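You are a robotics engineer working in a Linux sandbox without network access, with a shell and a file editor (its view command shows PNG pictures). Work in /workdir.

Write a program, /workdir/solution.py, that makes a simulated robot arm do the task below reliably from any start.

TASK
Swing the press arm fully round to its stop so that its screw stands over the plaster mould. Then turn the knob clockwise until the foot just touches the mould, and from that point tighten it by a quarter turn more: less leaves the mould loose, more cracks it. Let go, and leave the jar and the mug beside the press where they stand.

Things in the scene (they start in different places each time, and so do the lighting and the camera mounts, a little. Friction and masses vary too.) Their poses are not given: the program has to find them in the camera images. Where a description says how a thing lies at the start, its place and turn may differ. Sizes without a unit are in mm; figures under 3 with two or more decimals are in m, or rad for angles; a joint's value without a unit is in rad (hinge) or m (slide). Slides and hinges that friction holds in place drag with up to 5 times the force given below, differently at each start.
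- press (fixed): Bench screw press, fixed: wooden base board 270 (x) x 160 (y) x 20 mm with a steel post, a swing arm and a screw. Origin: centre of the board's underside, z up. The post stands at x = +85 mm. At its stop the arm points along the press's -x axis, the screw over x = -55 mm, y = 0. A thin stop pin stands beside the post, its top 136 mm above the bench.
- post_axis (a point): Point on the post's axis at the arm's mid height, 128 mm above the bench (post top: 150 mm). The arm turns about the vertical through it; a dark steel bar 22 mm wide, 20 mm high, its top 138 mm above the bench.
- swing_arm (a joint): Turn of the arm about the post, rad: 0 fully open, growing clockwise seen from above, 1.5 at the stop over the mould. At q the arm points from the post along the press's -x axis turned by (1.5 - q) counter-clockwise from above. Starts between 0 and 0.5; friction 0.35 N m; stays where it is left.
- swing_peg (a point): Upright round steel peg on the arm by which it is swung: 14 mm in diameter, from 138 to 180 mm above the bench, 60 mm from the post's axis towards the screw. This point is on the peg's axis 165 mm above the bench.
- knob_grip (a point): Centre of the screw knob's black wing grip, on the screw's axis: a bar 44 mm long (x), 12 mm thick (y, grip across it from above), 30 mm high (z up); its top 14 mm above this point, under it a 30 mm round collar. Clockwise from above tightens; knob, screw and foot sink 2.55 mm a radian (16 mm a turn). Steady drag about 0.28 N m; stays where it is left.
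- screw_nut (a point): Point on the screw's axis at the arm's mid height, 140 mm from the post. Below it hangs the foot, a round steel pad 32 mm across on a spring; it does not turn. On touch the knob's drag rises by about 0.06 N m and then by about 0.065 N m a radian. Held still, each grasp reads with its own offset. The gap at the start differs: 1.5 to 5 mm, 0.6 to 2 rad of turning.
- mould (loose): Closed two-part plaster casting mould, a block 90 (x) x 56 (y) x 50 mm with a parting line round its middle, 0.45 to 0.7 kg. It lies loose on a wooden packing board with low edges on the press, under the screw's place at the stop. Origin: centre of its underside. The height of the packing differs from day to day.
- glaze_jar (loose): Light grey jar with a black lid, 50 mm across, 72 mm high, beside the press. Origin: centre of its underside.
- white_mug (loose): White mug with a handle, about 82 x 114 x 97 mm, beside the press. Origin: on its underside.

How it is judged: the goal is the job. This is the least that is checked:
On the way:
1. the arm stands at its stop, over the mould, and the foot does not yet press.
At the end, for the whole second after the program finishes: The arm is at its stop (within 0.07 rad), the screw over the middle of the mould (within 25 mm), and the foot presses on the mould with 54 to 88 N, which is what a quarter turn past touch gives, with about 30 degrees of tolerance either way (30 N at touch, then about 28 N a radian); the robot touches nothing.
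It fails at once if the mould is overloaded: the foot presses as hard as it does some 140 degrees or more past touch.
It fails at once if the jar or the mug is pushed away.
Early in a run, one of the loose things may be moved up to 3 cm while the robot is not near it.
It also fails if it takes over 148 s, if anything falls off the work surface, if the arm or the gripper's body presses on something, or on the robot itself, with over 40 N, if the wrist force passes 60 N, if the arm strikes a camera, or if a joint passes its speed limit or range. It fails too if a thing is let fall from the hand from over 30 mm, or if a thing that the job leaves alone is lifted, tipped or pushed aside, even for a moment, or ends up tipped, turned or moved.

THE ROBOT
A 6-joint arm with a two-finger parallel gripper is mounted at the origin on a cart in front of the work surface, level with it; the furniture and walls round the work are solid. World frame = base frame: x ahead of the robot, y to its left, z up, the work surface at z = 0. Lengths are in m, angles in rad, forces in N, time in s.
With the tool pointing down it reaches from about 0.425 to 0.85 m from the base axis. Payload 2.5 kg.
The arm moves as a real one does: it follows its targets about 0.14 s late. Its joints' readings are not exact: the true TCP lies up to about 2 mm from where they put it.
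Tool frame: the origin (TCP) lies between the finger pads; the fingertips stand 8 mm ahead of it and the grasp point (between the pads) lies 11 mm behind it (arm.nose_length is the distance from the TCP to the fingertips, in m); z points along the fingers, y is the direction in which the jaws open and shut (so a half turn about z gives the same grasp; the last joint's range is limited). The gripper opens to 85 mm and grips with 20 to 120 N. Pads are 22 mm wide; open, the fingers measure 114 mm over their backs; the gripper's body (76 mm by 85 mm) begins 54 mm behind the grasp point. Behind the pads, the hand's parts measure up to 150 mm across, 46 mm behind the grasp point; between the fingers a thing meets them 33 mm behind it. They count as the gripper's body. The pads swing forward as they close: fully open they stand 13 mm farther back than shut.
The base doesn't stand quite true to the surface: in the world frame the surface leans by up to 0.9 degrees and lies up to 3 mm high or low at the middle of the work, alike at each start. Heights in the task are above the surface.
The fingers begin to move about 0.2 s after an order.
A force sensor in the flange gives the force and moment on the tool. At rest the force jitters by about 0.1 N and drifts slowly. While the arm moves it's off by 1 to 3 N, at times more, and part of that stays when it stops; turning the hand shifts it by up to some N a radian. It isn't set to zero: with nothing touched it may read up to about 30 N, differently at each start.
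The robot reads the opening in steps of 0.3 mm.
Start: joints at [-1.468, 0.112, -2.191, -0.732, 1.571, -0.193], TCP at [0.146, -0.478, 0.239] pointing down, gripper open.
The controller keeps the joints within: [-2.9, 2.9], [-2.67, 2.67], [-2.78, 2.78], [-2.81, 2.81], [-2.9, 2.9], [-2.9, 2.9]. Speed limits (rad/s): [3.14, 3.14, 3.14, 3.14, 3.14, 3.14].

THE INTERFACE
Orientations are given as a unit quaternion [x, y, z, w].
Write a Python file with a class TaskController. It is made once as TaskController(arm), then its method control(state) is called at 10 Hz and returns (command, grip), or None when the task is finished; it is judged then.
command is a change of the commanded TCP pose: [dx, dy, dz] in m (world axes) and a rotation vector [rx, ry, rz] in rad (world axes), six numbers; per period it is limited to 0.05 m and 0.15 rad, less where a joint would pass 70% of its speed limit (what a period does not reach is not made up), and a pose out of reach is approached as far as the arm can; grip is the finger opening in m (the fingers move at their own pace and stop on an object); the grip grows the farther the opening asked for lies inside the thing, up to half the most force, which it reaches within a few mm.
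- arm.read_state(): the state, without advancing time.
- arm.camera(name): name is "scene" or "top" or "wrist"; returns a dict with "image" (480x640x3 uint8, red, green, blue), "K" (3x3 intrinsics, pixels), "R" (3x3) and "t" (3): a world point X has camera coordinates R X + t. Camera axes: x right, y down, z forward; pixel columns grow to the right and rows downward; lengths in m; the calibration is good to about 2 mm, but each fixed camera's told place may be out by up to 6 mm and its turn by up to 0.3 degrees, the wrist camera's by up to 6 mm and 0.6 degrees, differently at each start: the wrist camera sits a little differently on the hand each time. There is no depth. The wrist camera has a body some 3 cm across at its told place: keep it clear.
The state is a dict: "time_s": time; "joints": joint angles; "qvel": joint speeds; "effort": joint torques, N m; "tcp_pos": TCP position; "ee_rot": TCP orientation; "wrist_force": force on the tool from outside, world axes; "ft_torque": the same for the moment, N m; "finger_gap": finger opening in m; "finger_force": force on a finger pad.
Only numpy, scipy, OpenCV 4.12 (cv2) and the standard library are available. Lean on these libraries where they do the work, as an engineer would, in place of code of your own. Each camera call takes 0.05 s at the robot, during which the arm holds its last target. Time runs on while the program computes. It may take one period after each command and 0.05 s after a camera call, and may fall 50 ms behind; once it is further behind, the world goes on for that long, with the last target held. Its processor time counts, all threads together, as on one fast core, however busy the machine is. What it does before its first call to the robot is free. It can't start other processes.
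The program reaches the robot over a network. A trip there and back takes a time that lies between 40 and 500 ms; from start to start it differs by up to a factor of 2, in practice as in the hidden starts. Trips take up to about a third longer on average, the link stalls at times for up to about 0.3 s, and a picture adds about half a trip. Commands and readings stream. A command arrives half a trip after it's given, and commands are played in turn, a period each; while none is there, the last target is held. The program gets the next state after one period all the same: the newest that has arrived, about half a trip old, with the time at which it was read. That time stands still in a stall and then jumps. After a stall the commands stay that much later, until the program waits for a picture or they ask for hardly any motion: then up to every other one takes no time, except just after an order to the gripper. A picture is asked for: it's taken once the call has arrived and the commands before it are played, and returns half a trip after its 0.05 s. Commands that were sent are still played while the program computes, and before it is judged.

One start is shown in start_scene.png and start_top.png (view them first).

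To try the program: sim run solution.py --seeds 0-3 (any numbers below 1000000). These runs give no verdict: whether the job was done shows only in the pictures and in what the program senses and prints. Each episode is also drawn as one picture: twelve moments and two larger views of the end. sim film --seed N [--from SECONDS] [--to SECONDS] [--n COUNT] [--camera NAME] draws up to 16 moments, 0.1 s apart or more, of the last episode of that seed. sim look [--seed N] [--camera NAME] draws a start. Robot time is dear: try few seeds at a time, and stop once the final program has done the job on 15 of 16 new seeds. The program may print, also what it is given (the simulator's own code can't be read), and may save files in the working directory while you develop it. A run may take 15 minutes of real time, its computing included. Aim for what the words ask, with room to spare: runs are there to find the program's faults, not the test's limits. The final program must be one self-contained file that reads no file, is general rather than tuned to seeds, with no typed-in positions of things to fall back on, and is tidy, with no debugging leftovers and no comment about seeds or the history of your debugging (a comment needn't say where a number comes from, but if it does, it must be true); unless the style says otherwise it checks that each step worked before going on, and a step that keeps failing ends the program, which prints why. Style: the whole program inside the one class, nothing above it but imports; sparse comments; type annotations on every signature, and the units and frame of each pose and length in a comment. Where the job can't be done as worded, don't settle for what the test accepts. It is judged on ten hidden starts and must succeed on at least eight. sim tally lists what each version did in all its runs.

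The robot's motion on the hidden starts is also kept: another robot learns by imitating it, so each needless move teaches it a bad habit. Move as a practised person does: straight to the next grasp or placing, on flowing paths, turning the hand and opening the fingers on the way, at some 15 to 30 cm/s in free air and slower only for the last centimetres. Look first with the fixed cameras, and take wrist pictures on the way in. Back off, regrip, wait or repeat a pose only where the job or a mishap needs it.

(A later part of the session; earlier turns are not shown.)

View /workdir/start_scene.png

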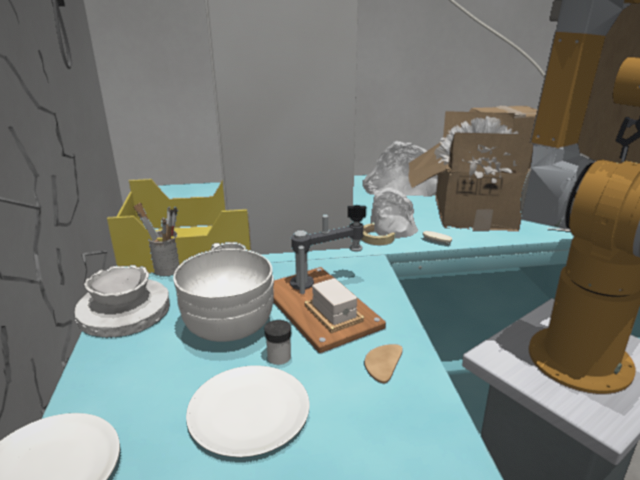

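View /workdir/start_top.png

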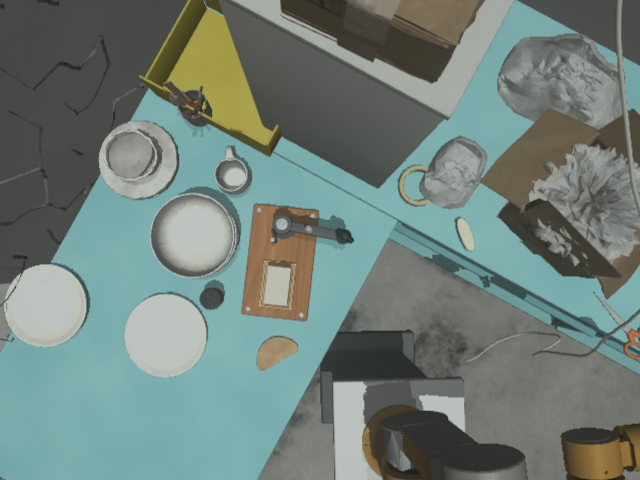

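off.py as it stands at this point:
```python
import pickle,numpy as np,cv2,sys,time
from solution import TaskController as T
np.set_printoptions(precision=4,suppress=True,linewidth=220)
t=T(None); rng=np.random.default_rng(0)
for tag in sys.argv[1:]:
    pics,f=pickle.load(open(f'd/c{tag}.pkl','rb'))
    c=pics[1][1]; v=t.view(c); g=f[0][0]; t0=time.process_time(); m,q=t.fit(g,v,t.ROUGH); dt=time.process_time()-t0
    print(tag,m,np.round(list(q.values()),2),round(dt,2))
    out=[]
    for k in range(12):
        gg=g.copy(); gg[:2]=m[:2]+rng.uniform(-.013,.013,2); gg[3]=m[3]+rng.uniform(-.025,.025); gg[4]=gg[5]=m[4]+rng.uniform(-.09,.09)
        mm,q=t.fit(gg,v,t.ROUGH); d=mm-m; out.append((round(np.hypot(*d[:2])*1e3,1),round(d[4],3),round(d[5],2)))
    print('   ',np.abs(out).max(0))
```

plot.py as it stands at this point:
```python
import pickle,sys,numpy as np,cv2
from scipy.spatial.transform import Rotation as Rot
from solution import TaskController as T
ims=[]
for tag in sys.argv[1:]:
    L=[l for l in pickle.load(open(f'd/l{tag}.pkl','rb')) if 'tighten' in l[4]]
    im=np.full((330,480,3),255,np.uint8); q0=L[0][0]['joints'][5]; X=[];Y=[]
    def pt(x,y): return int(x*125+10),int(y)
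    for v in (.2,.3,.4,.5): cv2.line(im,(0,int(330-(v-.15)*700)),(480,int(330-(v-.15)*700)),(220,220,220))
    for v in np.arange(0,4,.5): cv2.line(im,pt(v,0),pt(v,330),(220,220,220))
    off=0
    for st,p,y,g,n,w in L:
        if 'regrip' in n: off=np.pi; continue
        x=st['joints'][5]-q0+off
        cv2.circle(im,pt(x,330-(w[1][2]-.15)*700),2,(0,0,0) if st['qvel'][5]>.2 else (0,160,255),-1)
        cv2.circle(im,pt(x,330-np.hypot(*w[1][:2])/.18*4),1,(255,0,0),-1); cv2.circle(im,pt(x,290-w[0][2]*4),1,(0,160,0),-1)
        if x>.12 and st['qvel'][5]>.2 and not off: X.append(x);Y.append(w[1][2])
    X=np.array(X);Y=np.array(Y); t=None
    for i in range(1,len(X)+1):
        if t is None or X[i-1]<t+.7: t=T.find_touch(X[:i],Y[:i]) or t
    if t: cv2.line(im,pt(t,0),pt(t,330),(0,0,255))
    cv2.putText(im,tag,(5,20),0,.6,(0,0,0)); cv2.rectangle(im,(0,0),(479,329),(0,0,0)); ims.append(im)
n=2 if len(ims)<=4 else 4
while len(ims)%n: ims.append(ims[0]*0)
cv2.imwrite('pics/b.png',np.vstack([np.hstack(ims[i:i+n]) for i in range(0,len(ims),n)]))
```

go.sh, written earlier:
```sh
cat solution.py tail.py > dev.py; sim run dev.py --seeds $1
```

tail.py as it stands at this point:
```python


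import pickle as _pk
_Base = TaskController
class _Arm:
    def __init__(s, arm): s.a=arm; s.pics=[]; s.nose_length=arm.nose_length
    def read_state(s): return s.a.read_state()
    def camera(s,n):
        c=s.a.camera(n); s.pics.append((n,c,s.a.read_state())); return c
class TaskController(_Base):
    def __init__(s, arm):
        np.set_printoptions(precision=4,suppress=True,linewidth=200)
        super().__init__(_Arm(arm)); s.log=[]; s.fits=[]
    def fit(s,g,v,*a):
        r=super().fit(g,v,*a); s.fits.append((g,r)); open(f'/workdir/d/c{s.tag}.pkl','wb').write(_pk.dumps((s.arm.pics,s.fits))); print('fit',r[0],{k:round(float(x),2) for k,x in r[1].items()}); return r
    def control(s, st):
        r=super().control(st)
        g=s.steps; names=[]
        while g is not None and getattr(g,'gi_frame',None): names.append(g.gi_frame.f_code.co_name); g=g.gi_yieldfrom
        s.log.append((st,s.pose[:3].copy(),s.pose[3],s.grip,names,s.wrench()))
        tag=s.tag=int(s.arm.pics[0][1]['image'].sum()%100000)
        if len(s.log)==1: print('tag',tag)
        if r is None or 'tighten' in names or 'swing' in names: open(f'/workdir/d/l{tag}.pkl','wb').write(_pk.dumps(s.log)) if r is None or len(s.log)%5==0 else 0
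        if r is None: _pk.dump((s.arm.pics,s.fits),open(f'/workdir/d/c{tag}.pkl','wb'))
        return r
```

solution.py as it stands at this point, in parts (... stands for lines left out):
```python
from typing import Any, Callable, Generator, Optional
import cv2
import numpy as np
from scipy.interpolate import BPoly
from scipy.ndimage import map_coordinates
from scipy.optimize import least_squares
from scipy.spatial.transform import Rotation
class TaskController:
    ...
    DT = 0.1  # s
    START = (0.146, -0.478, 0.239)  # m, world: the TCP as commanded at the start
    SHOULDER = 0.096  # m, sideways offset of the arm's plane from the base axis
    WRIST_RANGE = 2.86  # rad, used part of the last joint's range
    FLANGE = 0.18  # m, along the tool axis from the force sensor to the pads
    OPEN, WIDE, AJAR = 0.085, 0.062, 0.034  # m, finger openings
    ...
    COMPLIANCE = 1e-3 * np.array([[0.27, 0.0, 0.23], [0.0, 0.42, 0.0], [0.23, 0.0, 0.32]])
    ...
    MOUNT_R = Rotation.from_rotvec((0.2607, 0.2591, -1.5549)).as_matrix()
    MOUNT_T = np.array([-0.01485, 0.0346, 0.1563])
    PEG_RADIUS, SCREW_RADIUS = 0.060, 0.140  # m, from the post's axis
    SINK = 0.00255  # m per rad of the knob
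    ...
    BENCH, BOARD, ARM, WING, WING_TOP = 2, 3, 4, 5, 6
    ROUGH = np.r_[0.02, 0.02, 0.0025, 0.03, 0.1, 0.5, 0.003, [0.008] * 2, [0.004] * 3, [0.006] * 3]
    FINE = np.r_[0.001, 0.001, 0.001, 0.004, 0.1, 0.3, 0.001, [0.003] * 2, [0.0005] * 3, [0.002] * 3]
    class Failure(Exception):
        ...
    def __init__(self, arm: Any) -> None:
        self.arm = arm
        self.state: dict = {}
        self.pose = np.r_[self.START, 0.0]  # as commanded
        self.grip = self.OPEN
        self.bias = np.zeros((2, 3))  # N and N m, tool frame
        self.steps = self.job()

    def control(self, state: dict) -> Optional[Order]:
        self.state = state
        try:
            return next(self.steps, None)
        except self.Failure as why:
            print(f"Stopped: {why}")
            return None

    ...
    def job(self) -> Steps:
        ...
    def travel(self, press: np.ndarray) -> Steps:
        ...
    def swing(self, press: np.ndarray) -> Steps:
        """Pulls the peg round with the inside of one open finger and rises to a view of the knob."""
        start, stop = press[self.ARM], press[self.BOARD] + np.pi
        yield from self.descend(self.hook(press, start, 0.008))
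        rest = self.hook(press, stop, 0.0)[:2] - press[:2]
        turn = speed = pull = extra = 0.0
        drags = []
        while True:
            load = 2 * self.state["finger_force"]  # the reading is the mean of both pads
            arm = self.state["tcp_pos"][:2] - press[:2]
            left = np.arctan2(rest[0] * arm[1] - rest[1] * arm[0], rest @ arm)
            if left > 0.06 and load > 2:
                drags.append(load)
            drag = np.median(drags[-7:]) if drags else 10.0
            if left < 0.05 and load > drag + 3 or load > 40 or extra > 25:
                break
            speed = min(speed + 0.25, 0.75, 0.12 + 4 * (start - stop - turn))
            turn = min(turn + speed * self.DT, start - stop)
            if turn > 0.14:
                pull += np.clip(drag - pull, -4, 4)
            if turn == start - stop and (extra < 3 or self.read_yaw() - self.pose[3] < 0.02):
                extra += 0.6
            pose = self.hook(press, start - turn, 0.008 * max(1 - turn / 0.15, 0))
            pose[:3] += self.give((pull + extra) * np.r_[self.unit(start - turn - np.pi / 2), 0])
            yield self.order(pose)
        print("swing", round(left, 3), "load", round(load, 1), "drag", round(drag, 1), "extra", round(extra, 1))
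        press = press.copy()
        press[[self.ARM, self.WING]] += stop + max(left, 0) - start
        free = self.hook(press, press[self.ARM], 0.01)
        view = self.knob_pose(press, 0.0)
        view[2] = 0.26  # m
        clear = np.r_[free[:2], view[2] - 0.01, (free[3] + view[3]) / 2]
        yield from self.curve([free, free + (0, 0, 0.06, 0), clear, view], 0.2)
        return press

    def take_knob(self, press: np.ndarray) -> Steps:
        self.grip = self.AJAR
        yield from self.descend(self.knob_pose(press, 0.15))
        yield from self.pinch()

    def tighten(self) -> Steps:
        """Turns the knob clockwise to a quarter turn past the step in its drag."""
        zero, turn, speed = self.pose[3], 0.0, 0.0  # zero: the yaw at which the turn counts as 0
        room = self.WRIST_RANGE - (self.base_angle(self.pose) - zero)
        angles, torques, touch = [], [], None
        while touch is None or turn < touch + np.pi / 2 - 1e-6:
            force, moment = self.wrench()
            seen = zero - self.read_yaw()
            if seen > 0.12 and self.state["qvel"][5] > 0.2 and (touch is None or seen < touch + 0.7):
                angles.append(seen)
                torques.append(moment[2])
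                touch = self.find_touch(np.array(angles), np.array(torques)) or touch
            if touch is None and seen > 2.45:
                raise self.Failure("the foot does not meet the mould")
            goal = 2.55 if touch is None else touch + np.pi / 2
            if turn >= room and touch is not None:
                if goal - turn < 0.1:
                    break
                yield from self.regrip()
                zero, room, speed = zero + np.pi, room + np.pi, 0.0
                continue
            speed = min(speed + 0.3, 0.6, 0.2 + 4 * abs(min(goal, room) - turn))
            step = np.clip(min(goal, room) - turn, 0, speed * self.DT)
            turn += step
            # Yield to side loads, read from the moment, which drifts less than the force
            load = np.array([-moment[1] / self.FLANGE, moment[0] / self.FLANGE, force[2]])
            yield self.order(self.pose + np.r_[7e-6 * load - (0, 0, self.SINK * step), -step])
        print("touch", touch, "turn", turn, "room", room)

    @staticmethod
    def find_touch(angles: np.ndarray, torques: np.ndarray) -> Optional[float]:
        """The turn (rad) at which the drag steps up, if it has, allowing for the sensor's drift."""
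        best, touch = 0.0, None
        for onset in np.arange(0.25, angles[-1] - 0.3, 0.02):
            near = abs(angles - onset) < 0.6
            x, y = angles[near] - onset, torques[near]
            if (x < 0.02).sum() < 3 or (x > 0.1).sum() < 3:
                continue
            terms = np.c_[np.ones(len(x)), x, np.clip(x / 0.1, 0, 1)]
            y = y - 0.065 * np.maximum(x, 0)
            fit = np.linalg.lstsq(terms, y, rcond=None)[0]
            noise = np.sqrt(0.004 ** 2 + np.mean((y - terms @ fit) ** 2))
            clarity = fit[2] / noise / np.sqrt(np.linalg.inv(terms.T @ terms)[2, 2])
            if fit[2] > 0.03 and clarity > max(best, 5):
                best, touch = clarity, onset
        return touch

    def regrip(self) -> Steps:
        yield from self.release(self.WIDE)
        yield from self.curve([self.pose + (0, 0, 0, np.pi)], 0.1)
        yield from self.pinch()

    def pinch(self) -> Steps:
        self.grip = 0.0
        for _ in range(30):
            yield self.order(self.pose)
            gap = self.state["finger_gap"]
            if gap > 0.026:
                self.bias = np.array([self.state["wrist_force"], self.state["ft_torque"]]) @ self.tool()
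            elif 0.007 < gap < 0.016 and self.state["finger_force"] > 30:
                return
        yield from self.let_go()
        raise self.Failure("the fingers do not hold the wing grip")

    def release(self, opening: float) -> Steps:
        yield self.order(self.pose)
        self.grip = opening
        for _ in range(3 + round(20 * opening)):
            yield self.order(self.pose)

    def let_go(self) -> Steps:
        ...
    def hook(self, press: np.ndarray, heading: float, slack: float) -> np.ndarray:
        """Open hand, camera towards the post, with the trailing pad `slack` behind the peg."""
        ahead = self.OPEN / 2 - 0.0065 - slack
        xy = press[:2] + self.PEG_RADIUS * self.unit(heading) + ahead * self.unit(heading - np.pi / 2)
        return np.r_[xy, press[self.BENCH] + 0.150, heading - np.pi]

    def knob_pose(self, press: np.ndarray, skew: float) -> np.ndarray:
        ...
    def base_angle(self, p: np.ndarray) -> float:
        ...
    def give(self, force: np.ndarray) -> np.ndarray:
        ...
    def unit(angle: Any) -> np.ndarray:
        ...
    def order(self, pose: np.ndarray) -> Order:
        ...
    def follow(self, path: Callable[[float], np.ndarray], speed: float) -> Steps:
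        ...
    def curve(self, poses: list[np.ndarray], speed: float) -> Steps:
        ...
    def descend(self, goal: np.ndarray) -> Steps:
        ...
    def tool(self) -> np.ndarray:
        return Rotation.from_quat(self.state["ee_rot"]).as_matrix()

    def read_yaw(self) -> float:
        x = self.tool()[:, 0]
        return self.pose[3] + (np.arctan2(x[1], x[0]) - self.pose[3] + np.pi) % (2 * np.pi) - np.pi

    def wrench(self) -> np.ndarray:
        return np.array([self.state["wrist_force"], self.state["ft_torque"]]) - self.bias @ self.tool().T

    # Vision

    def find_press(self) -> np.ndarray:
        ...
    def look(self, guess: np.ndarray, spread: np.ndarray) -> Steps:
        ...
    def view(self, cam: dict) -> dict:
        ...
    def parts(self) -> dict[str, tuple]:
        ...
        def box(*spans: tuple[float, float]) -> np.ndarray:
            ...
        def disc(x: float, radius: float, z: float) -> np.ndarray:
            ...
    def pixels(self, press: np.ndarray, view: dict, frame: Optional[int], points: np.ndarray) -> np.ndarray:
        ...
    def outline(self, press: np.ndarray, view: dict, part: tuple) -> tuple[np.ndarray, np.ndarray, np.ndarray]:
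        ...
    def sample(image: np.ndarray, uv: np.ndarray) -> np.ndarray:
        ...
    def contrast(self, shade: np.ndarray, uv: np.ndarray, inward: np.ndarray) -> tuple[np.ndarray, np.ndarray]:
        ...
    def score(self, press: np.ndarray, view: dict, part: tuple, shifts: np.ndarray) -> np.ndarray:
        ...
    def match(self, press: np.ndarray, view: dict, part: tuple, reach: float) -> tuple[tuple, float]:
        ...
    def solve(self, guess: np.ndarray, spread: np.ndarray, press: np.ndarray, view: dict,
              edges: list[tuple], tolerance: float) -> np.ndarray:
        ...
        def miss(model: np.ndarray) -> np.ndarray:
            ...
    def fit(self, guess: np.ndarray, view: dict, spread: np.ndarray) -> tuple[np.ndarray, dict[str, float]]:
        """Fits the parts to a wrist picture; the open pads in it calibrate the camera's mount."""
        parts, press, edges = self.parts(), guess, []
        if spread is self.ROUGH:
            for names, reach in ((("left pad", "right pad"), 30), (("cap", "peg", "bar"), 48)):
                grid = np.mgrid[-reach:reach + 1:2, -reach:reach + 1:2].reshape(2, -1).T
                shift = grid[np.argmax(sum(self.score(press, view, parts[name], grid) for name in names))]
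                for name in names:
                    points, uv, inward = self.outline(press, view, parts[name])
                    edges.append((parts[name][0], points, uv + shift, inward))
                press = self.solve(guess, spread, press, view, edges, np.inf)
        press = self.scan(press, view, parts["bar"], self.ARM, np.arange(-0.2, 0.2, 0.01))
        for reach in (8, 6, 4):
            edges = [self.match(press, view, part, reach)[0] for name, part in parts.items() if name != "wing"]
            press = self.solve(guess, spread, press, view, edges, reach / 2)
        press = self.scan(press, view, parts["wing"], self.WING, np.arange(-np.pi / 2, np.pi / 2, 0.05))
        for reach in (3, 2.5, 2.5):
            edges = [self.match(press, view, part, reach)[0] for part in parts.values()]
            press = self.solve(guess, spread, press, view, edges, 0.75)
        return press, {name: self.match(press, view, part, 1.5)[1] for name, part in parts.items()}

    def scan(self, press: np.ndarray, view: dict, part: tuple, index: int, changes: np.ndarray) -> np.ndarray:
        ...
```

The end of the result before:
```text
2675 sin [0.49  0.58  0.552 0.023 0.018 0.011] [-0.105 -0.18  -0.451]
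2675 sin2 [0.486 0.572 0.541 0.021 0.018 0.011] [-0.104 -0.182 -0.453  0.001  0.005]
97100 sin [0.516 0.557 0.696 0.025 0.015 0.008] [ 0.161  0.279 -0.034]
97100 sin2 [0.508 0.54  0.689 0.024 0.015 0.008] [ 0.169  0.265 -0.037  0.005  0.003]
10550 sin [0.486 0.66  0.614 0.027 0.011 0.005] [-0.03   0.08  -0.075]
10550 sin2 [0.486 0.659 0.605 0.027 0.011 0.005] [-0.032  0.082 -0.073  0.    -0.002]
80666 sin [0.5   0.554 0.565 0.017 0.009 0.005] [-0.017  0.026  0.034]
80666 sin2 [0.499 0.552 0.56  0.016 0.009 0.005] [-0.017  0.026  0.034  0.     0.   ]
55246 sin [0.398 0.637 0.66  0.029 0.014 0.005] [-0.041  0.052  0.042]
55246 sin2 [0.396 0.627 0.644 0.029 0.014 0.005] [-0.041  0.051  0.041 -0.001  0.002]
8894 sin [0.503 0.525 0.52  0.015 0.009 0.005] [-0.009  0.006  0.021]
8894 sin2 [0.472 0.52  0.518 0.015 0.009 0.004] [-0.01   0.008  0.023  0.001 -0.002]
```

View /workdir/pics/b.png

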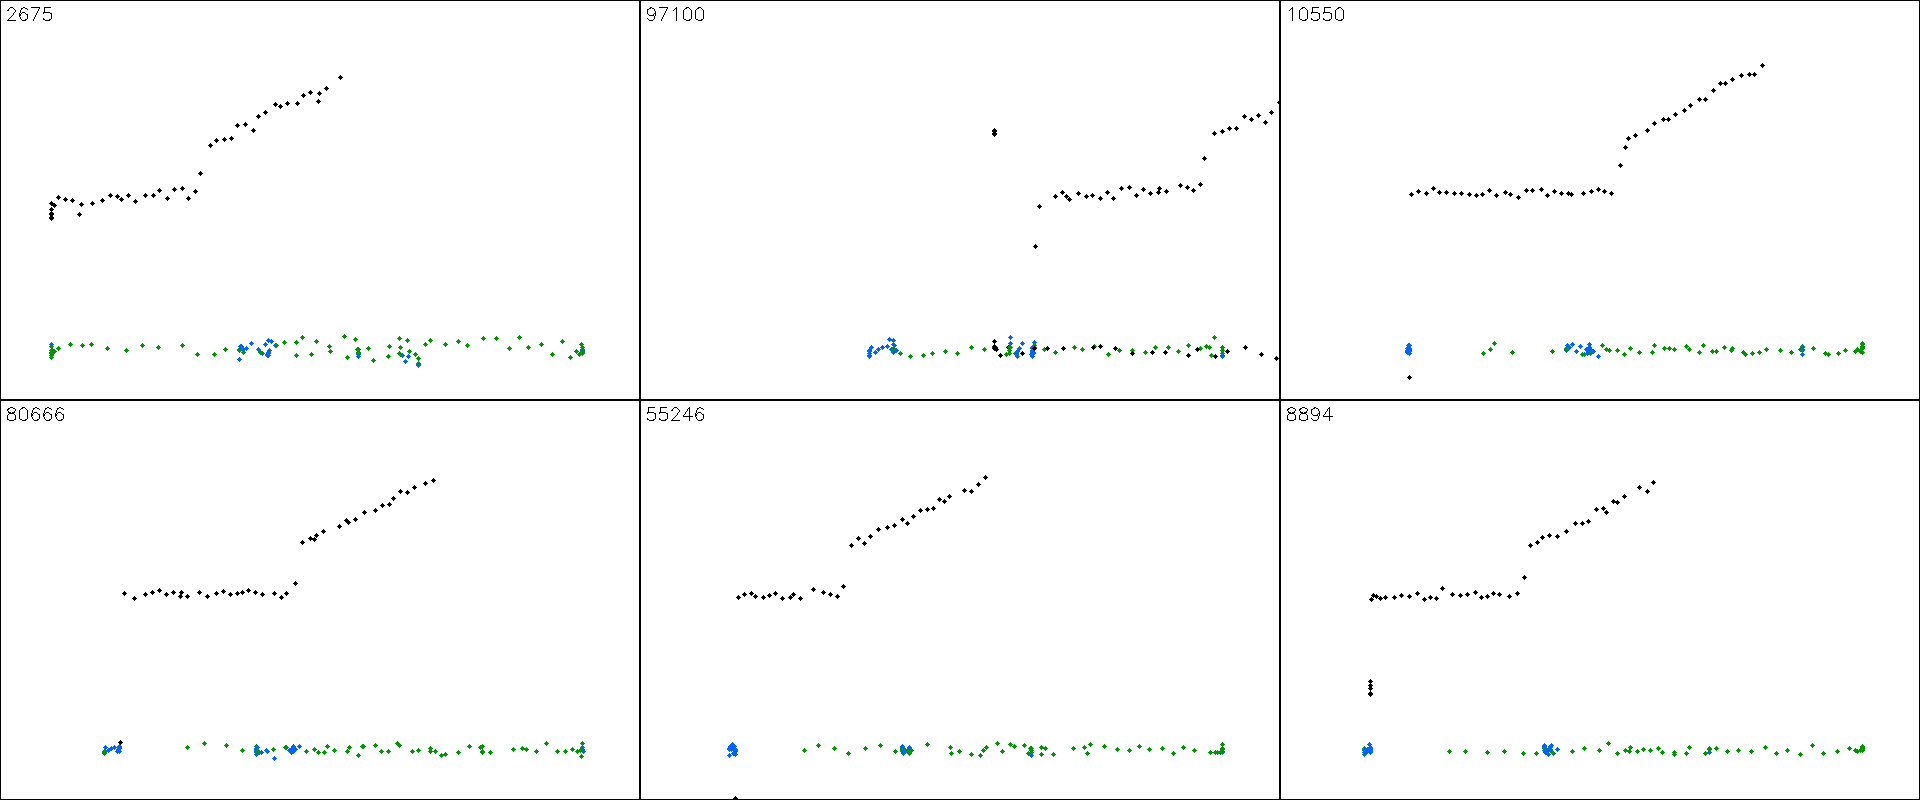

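```bash
cd /workdir; python3 - <<'E'
s=open('solution.py').read()
def rep(a,b):
    global s
    assert s.count(a)==1,a
    s=s.replace(a,b)
def between(a,b,new):
    global s
    i=s.index(a); j=s.index(b,i); s=s[:i]+new+s[j:]
rep("""        self.bias = np.zeros((2, 3))  # N and N m, tool frame
""","""        self.unloaded: list[np.ndarray] = []  # sensor readings taken while the fingers touch nothing
""")
rep("""        self.state = state
        try:""","""        self.state = state
        if state["finger_force"] < 0.3 and state["finger_gap"] > 0.03:
            self.unloaded.append(self.reading())
        try:""")
between("    def wrench(self)","    # Vision",'''    def reading(self) -> np.ndarray:
        """1, cos and sin of the yaw, then force (N) and moment (N m) in the tool frame."""
        tool = self.tool()
        return np.r_[1.0, tool[:2, 0], self.state["wrist_force"] @ tool, self.state["ft_torque"] @ tool]

    def sensor_offset(self) -> np.ndarray:
        """The sensor's offset is a sinusoid of the hand's yaw; this fits it to the moves in free air."""
        readings = np.array(self.unloaded)
        return np.linalg.lstsq(readings[:, :3], readings[:, 3:], rcond=None)[0]

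    def wrench(self, offset: np.ndarray) -> np.ndarray:
        reading = self.reading()
        return (reading[3:] - reading[:3] @ offset).reshape(2, 3) @ self.tool().T

''')
between("    def take_knob","    def regrip",'''    def take_knob(self, press: np.ndarray) -> Steps:
        self.grip = self.AJAR
        limit = self.base_angle(self.pose) + self.WRIST_RANGE
        yield from self.descend(self.knob_pose(press, np.clip(self.pose[3] + np.pi / 2 - limit, -0.1, 0.25)))
        yield from self.pinch()

    def tighten(self) -> Steps:
        """Turns the knob clockwise to a quarter turn past the step in its drag."""
        offset = self.sensor_offset()
        zero, turn, speed = self.pose[3], 0.0, 0.0  # rad, rad, rad/s; the turn counts from yaw `zero`
        room = self.WRIST_RANGE - (self.base_angle(self.pose) - zero)
        goal, touch, first_grasp = min(room, 2.7), None, True  # a blind 2.7 rad cannot crack the mould
        angles, drags = [], []
        while touch is None or turn < goal - 0.002:
            force, moment = self.wrench(offset)
            seen = zero - self.read_yaw()
            if first_grasp and seen > 0.08 and self.state["qvel"][5] > 0.2:
                angles.append(seen)
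                drags.append(moment[2])
                touch = self.find_touch(np.array(angles), np.array(drags)) or touch
            if touch is not None:
                goal = touch + np.pi / 2
            elif seen > goal - 0.03:
                raise self.Failure("the foot does not meet the mould")
            if touch is not None and turn > room - 0.002:
                if goal - turn < 0.1:
                    break
                yield from self.regrip()
                zero, room, speed, first_grasp = zero + np.pi, room + np.pi, 0.0, False
                continue
            left = max(min(goal, room) - turn, 0.0)
            speed = min(speed + 0.3, 0.7, 0.2 + 4 * left)
            step = min(left, speed * self.DT)
            turn += step
            # The hand sinks with the screw and yields to side loads (N), best read from the moment
            load = np.array([-moment[1] / self.FLANGE, moment[0] / self.FLANGE, force[2]])
            yield self.order(self.pose + np.r_[7e-6 * load - (0, 0, self.SINK * step), -step])
        if np.median(drags[-3:]) - np.median(drags[:3]) < 0.05:
            raise self.Failure("the knob's drag does not show that the mould is clamped")

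    @staticmethod
    def find_touch(angles: np.ndarray, drags: np.ndarray) -> Optional[float]:
        """The turn (rad) at which the drag (N m) most clearly steps up, if it does."""
        best, touch = 5.0, None
        for onset in np.arange(0.2, angles[-1] - 0.25, 0.02):
            near = abs(angles - onset) < 0.6
            x = angles[near] - onset
            if (x < 0.02).sum() < 3 or (x > 0.1).sum() < 3:
                continue
            y = drags[near] - 0.065 * np.maximum(x, 0)
            terms = np.c_[np.ones(len(x)), x, np.clip(x / 0.1, 0, 1)]
            fit = np.linalg.lstsq(terms, y, rcond=None)[0]
            noise = np.sqrt(0.004 ** 2 + np.mean((y - terms @ fit) ** 2))
            clarity = fit[2] / noise / np.sqrt(np.linalg.inv(terms.T @ terms)[2, 2])
            if fit[2] > 0.035 and clarity > best:
                best, touch = clarity, onset
        return touch

''')
rep("""            gap = self.state["finger_gap"]
            if gap > 0.026:
                self.bias = np.array([self.state["wrist_force"], self.state["ft_torque"]]) @ self.tool()
            elif 0.007 < gap < 0.016 and self.state["finger_force"] > 30:
""","""            if 0.007 < self.state["finger_gap"] < 0.016 and self.state["finger_force"] > 30:
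""")
rep("""        yield self.order(self.pose)
        self.grip = opening""","""        self.grip = opening""")
rep("self.knob_pose(press, 0.0)","self.knob_pose(press, 0.12)")
rep("""        print("swing", round(left, 3), "load", round(load, 1), "drag", round(drag, 1), "extra", round(extra, 1))\n""","")
rep("0.0065 - slack","0.006 - slack"); rep("extra += 0.6","extra += 0.75")
rep("""((("left pad", "right pad"), 30), (("cap", "peg", "bar"), 48))""","""((("left pad", "right pad"), 30), (("cap",), 48))""")
rep("np.arange(-0.2, 0.2, 0.01))","np.arange(-0.25, 0.25, 0.01))")
rep("for reach in (8, 6, 4)","for reach in (10, 6, 4)")
open('solution.py','w').write(s)
s=open('tail.py').read()
s=s.replace("names,s.wrench())","names,s.wrench(s.sensor_offset()))")
s=s.replace("        g=s.steps; names=[]\n","""        g=s.steps; names=[]
        gg=g
        while gg is not None and getattr(gg,'gi_frame',None):
            lo=gg.gi_frame.f_locals; nm=gg.gi_frame.f_code.co_name
            if nm=='swing' and 'free' in lo: s.__dict__.setdefault('info',{})['swing']={k:round(float(lo[k]),3) for k in('left','load','drag','extra')}
            if nm=='tighten': s.info['knob']={k:None if lo[k] is None else round(float(lo[k]),2) for k in('touch','turn','room','first_grasp')}
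            gg=gg.gi_yieldfrom
        if r is None: print(getattr(s,'info',None))
""").replace("print('fit',r[0],{k:round(float(x),2) for k,x in r[1].items()})","print('fit',r[0][:7],'q %.3f'%(r[0][3]+np.pi+1.5-r[0][4]),np.round(list(r[1].values()),2))")
s=s.replace("if r is None or 'tighten' in names or 'swing' in names: open(f'/workdir/d/l{tag}.pkl','wb').write(_pk.dumps(s.log)) if r is None or len(s.log)%5==0 else 0","if r is None or len(s.log)%20==0: open(f'/workdir/d/l{tag}.pkl','wb').write(_pk.dumps(s.log))")
open('tail.py','w').write(s)
E
python3 off.py 55246 37728 80666 8894 86411 2675 97100 10550
```

```text
55246 [ 0.59    0.21   -0.0034  0.117   4.5407  4.1058  0.1923  0.0025  0.0044 -0.001   0.0037 -0.0082  0.0005 -0.0028 -0.0016] [1.   0.79 0.91 0.93 0.59 0.57 1.  ] 0.24
    [0.1   0.001 0.   ]
37728 [ 0.583   0.2132 -0.0025 -0.1044  4.3697  3.9384  0.1929  0.0041  0.0028  0.0031 -0.001  -0.0043 -0.     -0.0035 -0.0019] [1.   0.79 0.89 0.94 0.68 0.68 0.97] 0.21
    [0.1   0.001 0.   ]
80666 [ 0.5744  0.2605 -0.0019 -0.1654  4.2601  3.8823  0.1917  0.005   0.0004 -0.0011 -0.0026 -0.0063  0.0016  0.0015  0.0032] [1.   1.   0.8  0.89 0.92 0.95 0.97] 0.24
    [0.1   0.001 0.   ]
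8894 [ 0.5418  0.1866 -0.003   0.0456  4.4685  4.1387  0.192   0.0036  0.0049 -0.0012  0.0012 -0.0017  0.0003 -0.0041 -0.0015] [0.98 0.96 0.93 0.94 1.   1.   0.97] 0.21
    [0.1   0.001 0.   ]
86411 [ 0.5274  0.1912 -0.0028 -0.4258  3.7866  3.7903  0.1926  0.0023  0.002  -0.0028 -0.0021 -0.0033  0.0009 -0.0038 -0.0049] [1.   1.   0.89 0.82 1.   1.   0.97] 0.2
    [0.1   0.001 0.01 ]
2675 [ 0.5577  0.2613 -0.003   0.2562  4.4897  4.3266  0.1928  0.0042  0.0041 -0.0022  0.006  -0.0056  0.0031 -0.0013  0.0028] [1.   0.54 0.95 0.9  0.81 0.95 0.97] 0.23
    [0.1   0.001 0.01 ]
97100 [ 0.5879  0.3295 -0.0025  0.4549  4.6091  4.4649  0.1927  0.0024  0.0038 -0.0024  0.0002  0.0001 -0.0001 -0.0015 -0.0033] [1.   1.   0.94 0.87 0.96 1.   0.97] 0.21
    [0.1   0.001 0.   ]
10550 [ 0.5837  0.1964 -0.0031 -0.3716  4.1422  3.8905  0.1926  0.0029  0.0036  0.0012  0.001  -0.0032 -0.0006  0.0003 -0.0017] [1.   0.62 0.95 0.9  1.   1.   0.97] 0.22
    [0.1   0.001 0.01 ]
```

```bash
cd /workdir; sh go.sh 5,6,8,9 | grep -v drawn
```

```bash
cd /workdir; for s in $(seq 200 239); do cp $(sim look --seed $s --camera top | awk '{print $2}') d/top$s.png; done; cat > toptest.py <<'E'
import pickle,numpy as np,cv2
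from solution import TaskController as T
c=pickle.load(open('d/p0.pkl','rb'))['top']
class A:
    def camera(s,n): return c
t=T(A()); ims=[]
for s in range(200,240):
    im=cv2.imread(f'd/top{s}.png'); c['image']=im[...,::-1].copy()
    try: m=t.find_press()
    except Exception as e: print(s,e); continue
    def px(p): q=c['K']@(c['R']@p+c['t']); return tuple(np.round(q[:2]/q[2]).astype(int))
    cv2.line(im,px(np.r_[m[:2],.15]),px(np.r_[m[:2]+.14*t.unit(m[4]),.15]),(0,0,255),1)
    cv2.line(im,px(np.r_[m[:2],.02]),px(np.r_[m[:2]-.22*t.unit(m[3]),.02]),(0,255,0),1)
    ims.append(cv2.resize(im[150:360,190:400],(240,240)))
cv2.imwrite('pics/a.png',np.vstack([np.hstack(ims[i:i+8]) for i in range(0,len(ims)-7,8)]))
E
python3 toptest.py
```

View /workdir/pics/a.png

```text
seed 5: ran (21.35 s, 0.51 s of it while the program computed)
  peaks (forces smoothed over 0.04 s; joint_speed as a share of its limit): {'wrist_N': 30.6, 'joint_speed': 0.44}
  printed:
    tag 2675
    fit [ 0.5578  0.2614 -0.0032  0.2558  4.4901  4.3238  0.193 ] q 0.407 [1.   0.54 0.95 0.9  0.88 0.96 0.97]
    fit [ 0.5582  0.2626 -0.0025  0.2554  3.4008  3.2224  0.1928] q 1.496 [0.83 1.   0.77 0.9  0.64 0.95 0.97]
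    {'swing': {'left': 0.007, 'load': 22.424, 'drag': 19.217, 'extra': 7.5}, 'knob': {'touch': 1.2, 'turn': 2.77, 'room': 5.72, 'first_grasp': 1.0}}
seed 6: ran (25.4 s, 0.52 s of it while the program computed)
  peaks (forces smoothed over 0.04 s; joint_speed as a share of its limit): {'wrist_N': 27.16, 'joint_speed': 0.43}
  printed:
    tag 97100
    fit [ 0.5879  0.3294 -0.0024  0.4553  4.6095  4.4616  0.1925] q 0.487 [1.   1.   0.94 0.87 1.   1.   0.97]
    fit [ 0.5867  0.33   -0.0024  0.454   3.5954  3.4486  0.1926] q 1.500 [1.   0.96 0.88 0.84 0.78 1.   0.98]
    {'swing': {'left': 0.008, 'load': 20.876, 'drag': 17.848, 'extra': 10.5}, 'knob': {'touch': 1.38, 'turn': 2.95, 'room': 5.96, 'first_grasp': 0.0}}
seed 8: ran (26.32 s, 0.48 s of it while the program computed)
  peaks (forces smoothed over 0.04 s; joint_speed as a share of its limit): {'wrist_N': 31.82, 'joint_speed': 0.43}
  printed:
    tag 26583
    fit [ 0.5856  0.2421 -0.0029  0.2107  4.7577  4.6629  0.1928] q 0.095 [1.   0.79 0.94 0.87 0.92 1.   0.95]
    fit [ 0.5832  0.2418 -0.0027  0.2114  3.3517  3.2512  0.1929] q 1.501 [1.   1.   0.91 0.96 0.78 1.   0.95]
    {'swing': {'left': 0.013, 'load': 23.355, 'drag': 19.8, 'extra': 8.25}, 'knob': {'touch': 1.54, 'turn': 3.11, 'room': 5.86, 'first_grasp': 0.0}}
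seed 9: ran (21.62 s, 0.5 s of it while the program computed)
  peaks (forces smoothed over 0.04 s; joint_speed as a share of its limit): {'wrist_N': 17.6, 'joint_speed': 0.44}
  printed:
    tag 58656
    fit [ 0.5352  0.2376 -0.0019 -0.0337  4.6041  4.1243  0.1918] q 0.004 [1.   0.96 0.94 0.91 1.   1.   0.98]
    fit [ 0.5348  0.2377 -0.0016 -0.032   3.1085  2.6013  0.1916] q 1.501 [0.5  1.   0.77 0.92 0.48 0.97 0.98]
    {'swing': {'left': 0.018, 'load': 13.321, 'drag': 8.344, 'extra': 3.75}, 'knob': {'touch': 0.82, 'turn': 2.39, 'room': 5.12, 'first_grasp': 1.0}}
4 run
```

```text
206 no base board in the top picture
```

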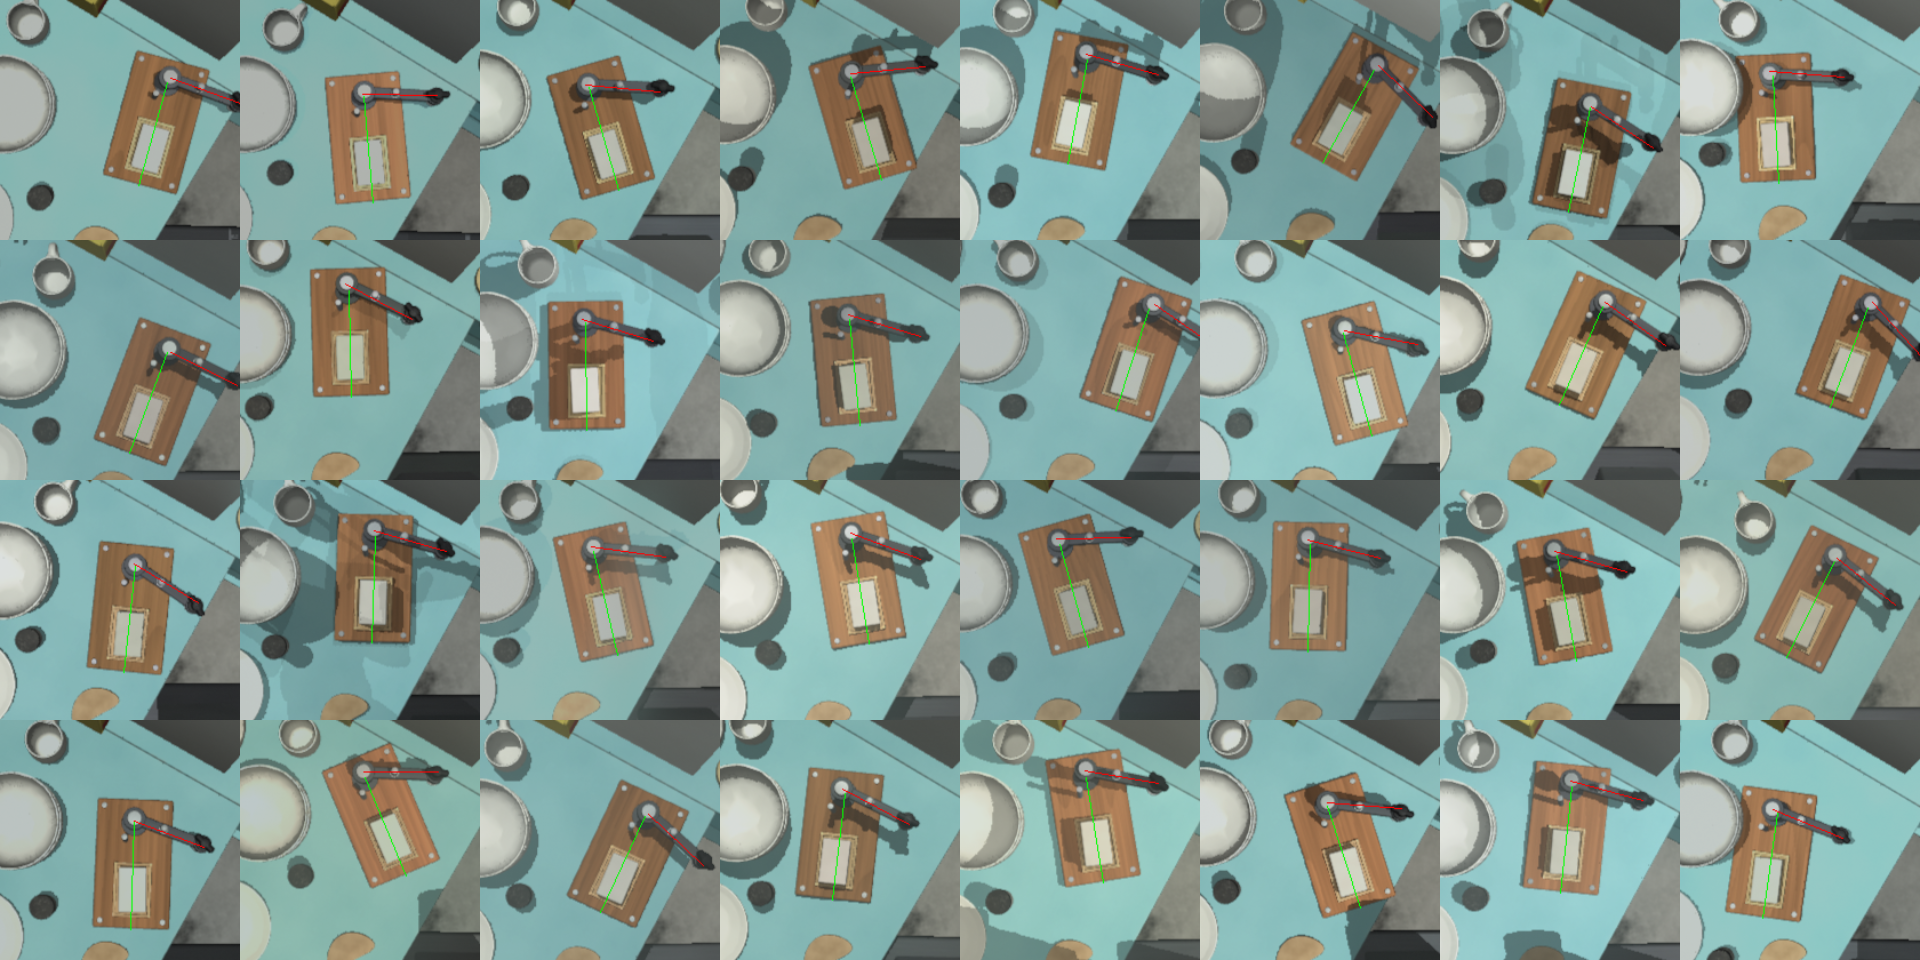

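```bash
cd /workdir; python3 - <<'E'
import cv2,numpy as np
im=cv2.imread('d/top206.png'); h=cv2.cvtColor(im,cv2.COLOR_BGR2HSV); m=cv2.inRange(h,(3,80,30),(22,255,255))
cv2.imwrite('pics/a.png',np.hstack([im,cv2.cvtColor(m,cv2.COLOR_GRAY2BGR)]))
for s in range(200,240):
    h=cv2.cvtColor(cv2.imread(f'd/top{s}.png'),cv2.COLOR_BGR2HSV)[190:330,230:340].reshape(-1,3); k=(h[:,0]<30)&(h[:,1]>60)
    print(s,np.percentile(h[k],[5,50],axis=0).ravel(),end=' | ')
E
python3 plot.py 2675 97100 26583 58656
```

View /workdir/pics/a.png

View /workdir/pics/b.png

```text
200 [ 14.  78. 118.  14. 132. 141.] | 201 [ 13.  76. 131.  13. 128. 162.] | 202 [ 14.    90.    82.35  14.   128.   133.  ] | 203 [ 13.  92.  76.  14. 130. 134.] | 204 [ 14.  84. 109.  14. 125. 144.] | 205 [ 13.  92.  84.  14. 122. 122.] | 206 [ 13.  65.  84.  14. 100. 137.] | 207 [ 14.  90.  59.  14. 127. 120.] | 208 [ 13.  88.  84.  14. 128. 152.] | 209 [ 13.    77.85 110.    13.   108.   128.  ] | 210 [ 13.15  94.   117.    14.   130.   141.  ] | 211 [ 12.  89. 100.  13. 124. 141.] | 212 [ 13.    79.35 111.    14.   101.   132.  ] | 213 [ 12.  76. 109.  13. 111. 146.] | 214 [ 14.  73. 130.  14. 108. 168.] | 215 [ 15.  91.  71.  15. 127. 153.] | 216 [ 13.  92.  96.  14. 130. 139.] | 217 [ 15.  92. 122.  15. 125. 139.] | 218 [ 13.  91.  82.  14. 124. 128.] | 219 [ 12.  68. 109.  13.  96. 150.] | 220 [ 14.  74.  90.  14. 115. 172.] | 221 [ 14.  78. 118.  14. 107. 134.] | 222 [ 14.  78. 117.  14. 111. 149.] | 223 [ 13.  88.  88.  13. 128. 151.] | 224 [ 13.  81.  87.  13. 112. 141.] | 225 [ 14.  93. 119.  14. 128. 139.] | 226 [ 12.  86. 113.  13. 127. 162.] | 227 [ 14.  83. 116.  14. 105. 132.] | 228 [ 15.  77.  77.  15. 111. 138.] | 229 [ 13.  86. 116.  14. 123. 164.] | 230 [ 13.  91.  86.  13. 132. 162.] | 231 [ 13.  73. 100.  13. 109. 165.] | 232 [ 13.  84. 107.  14. 126. 161.] | 233 [ 14.  90.  82.  14. 123. 109.] | 234 [ 13.  88.  77.  13. 123. 130.] | 235 [ 13.  84.  96.  13. 117. 130.] | 236 [ 14.  85. 130.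  14. 128. 167.] | 237 [ 14.  88.  95.  14. 125. 163.] | 238 [ 15.  91.  71.  15. 124. 124.] | 239 [ 13.  85. 122.  14. 129. 154.] |
```

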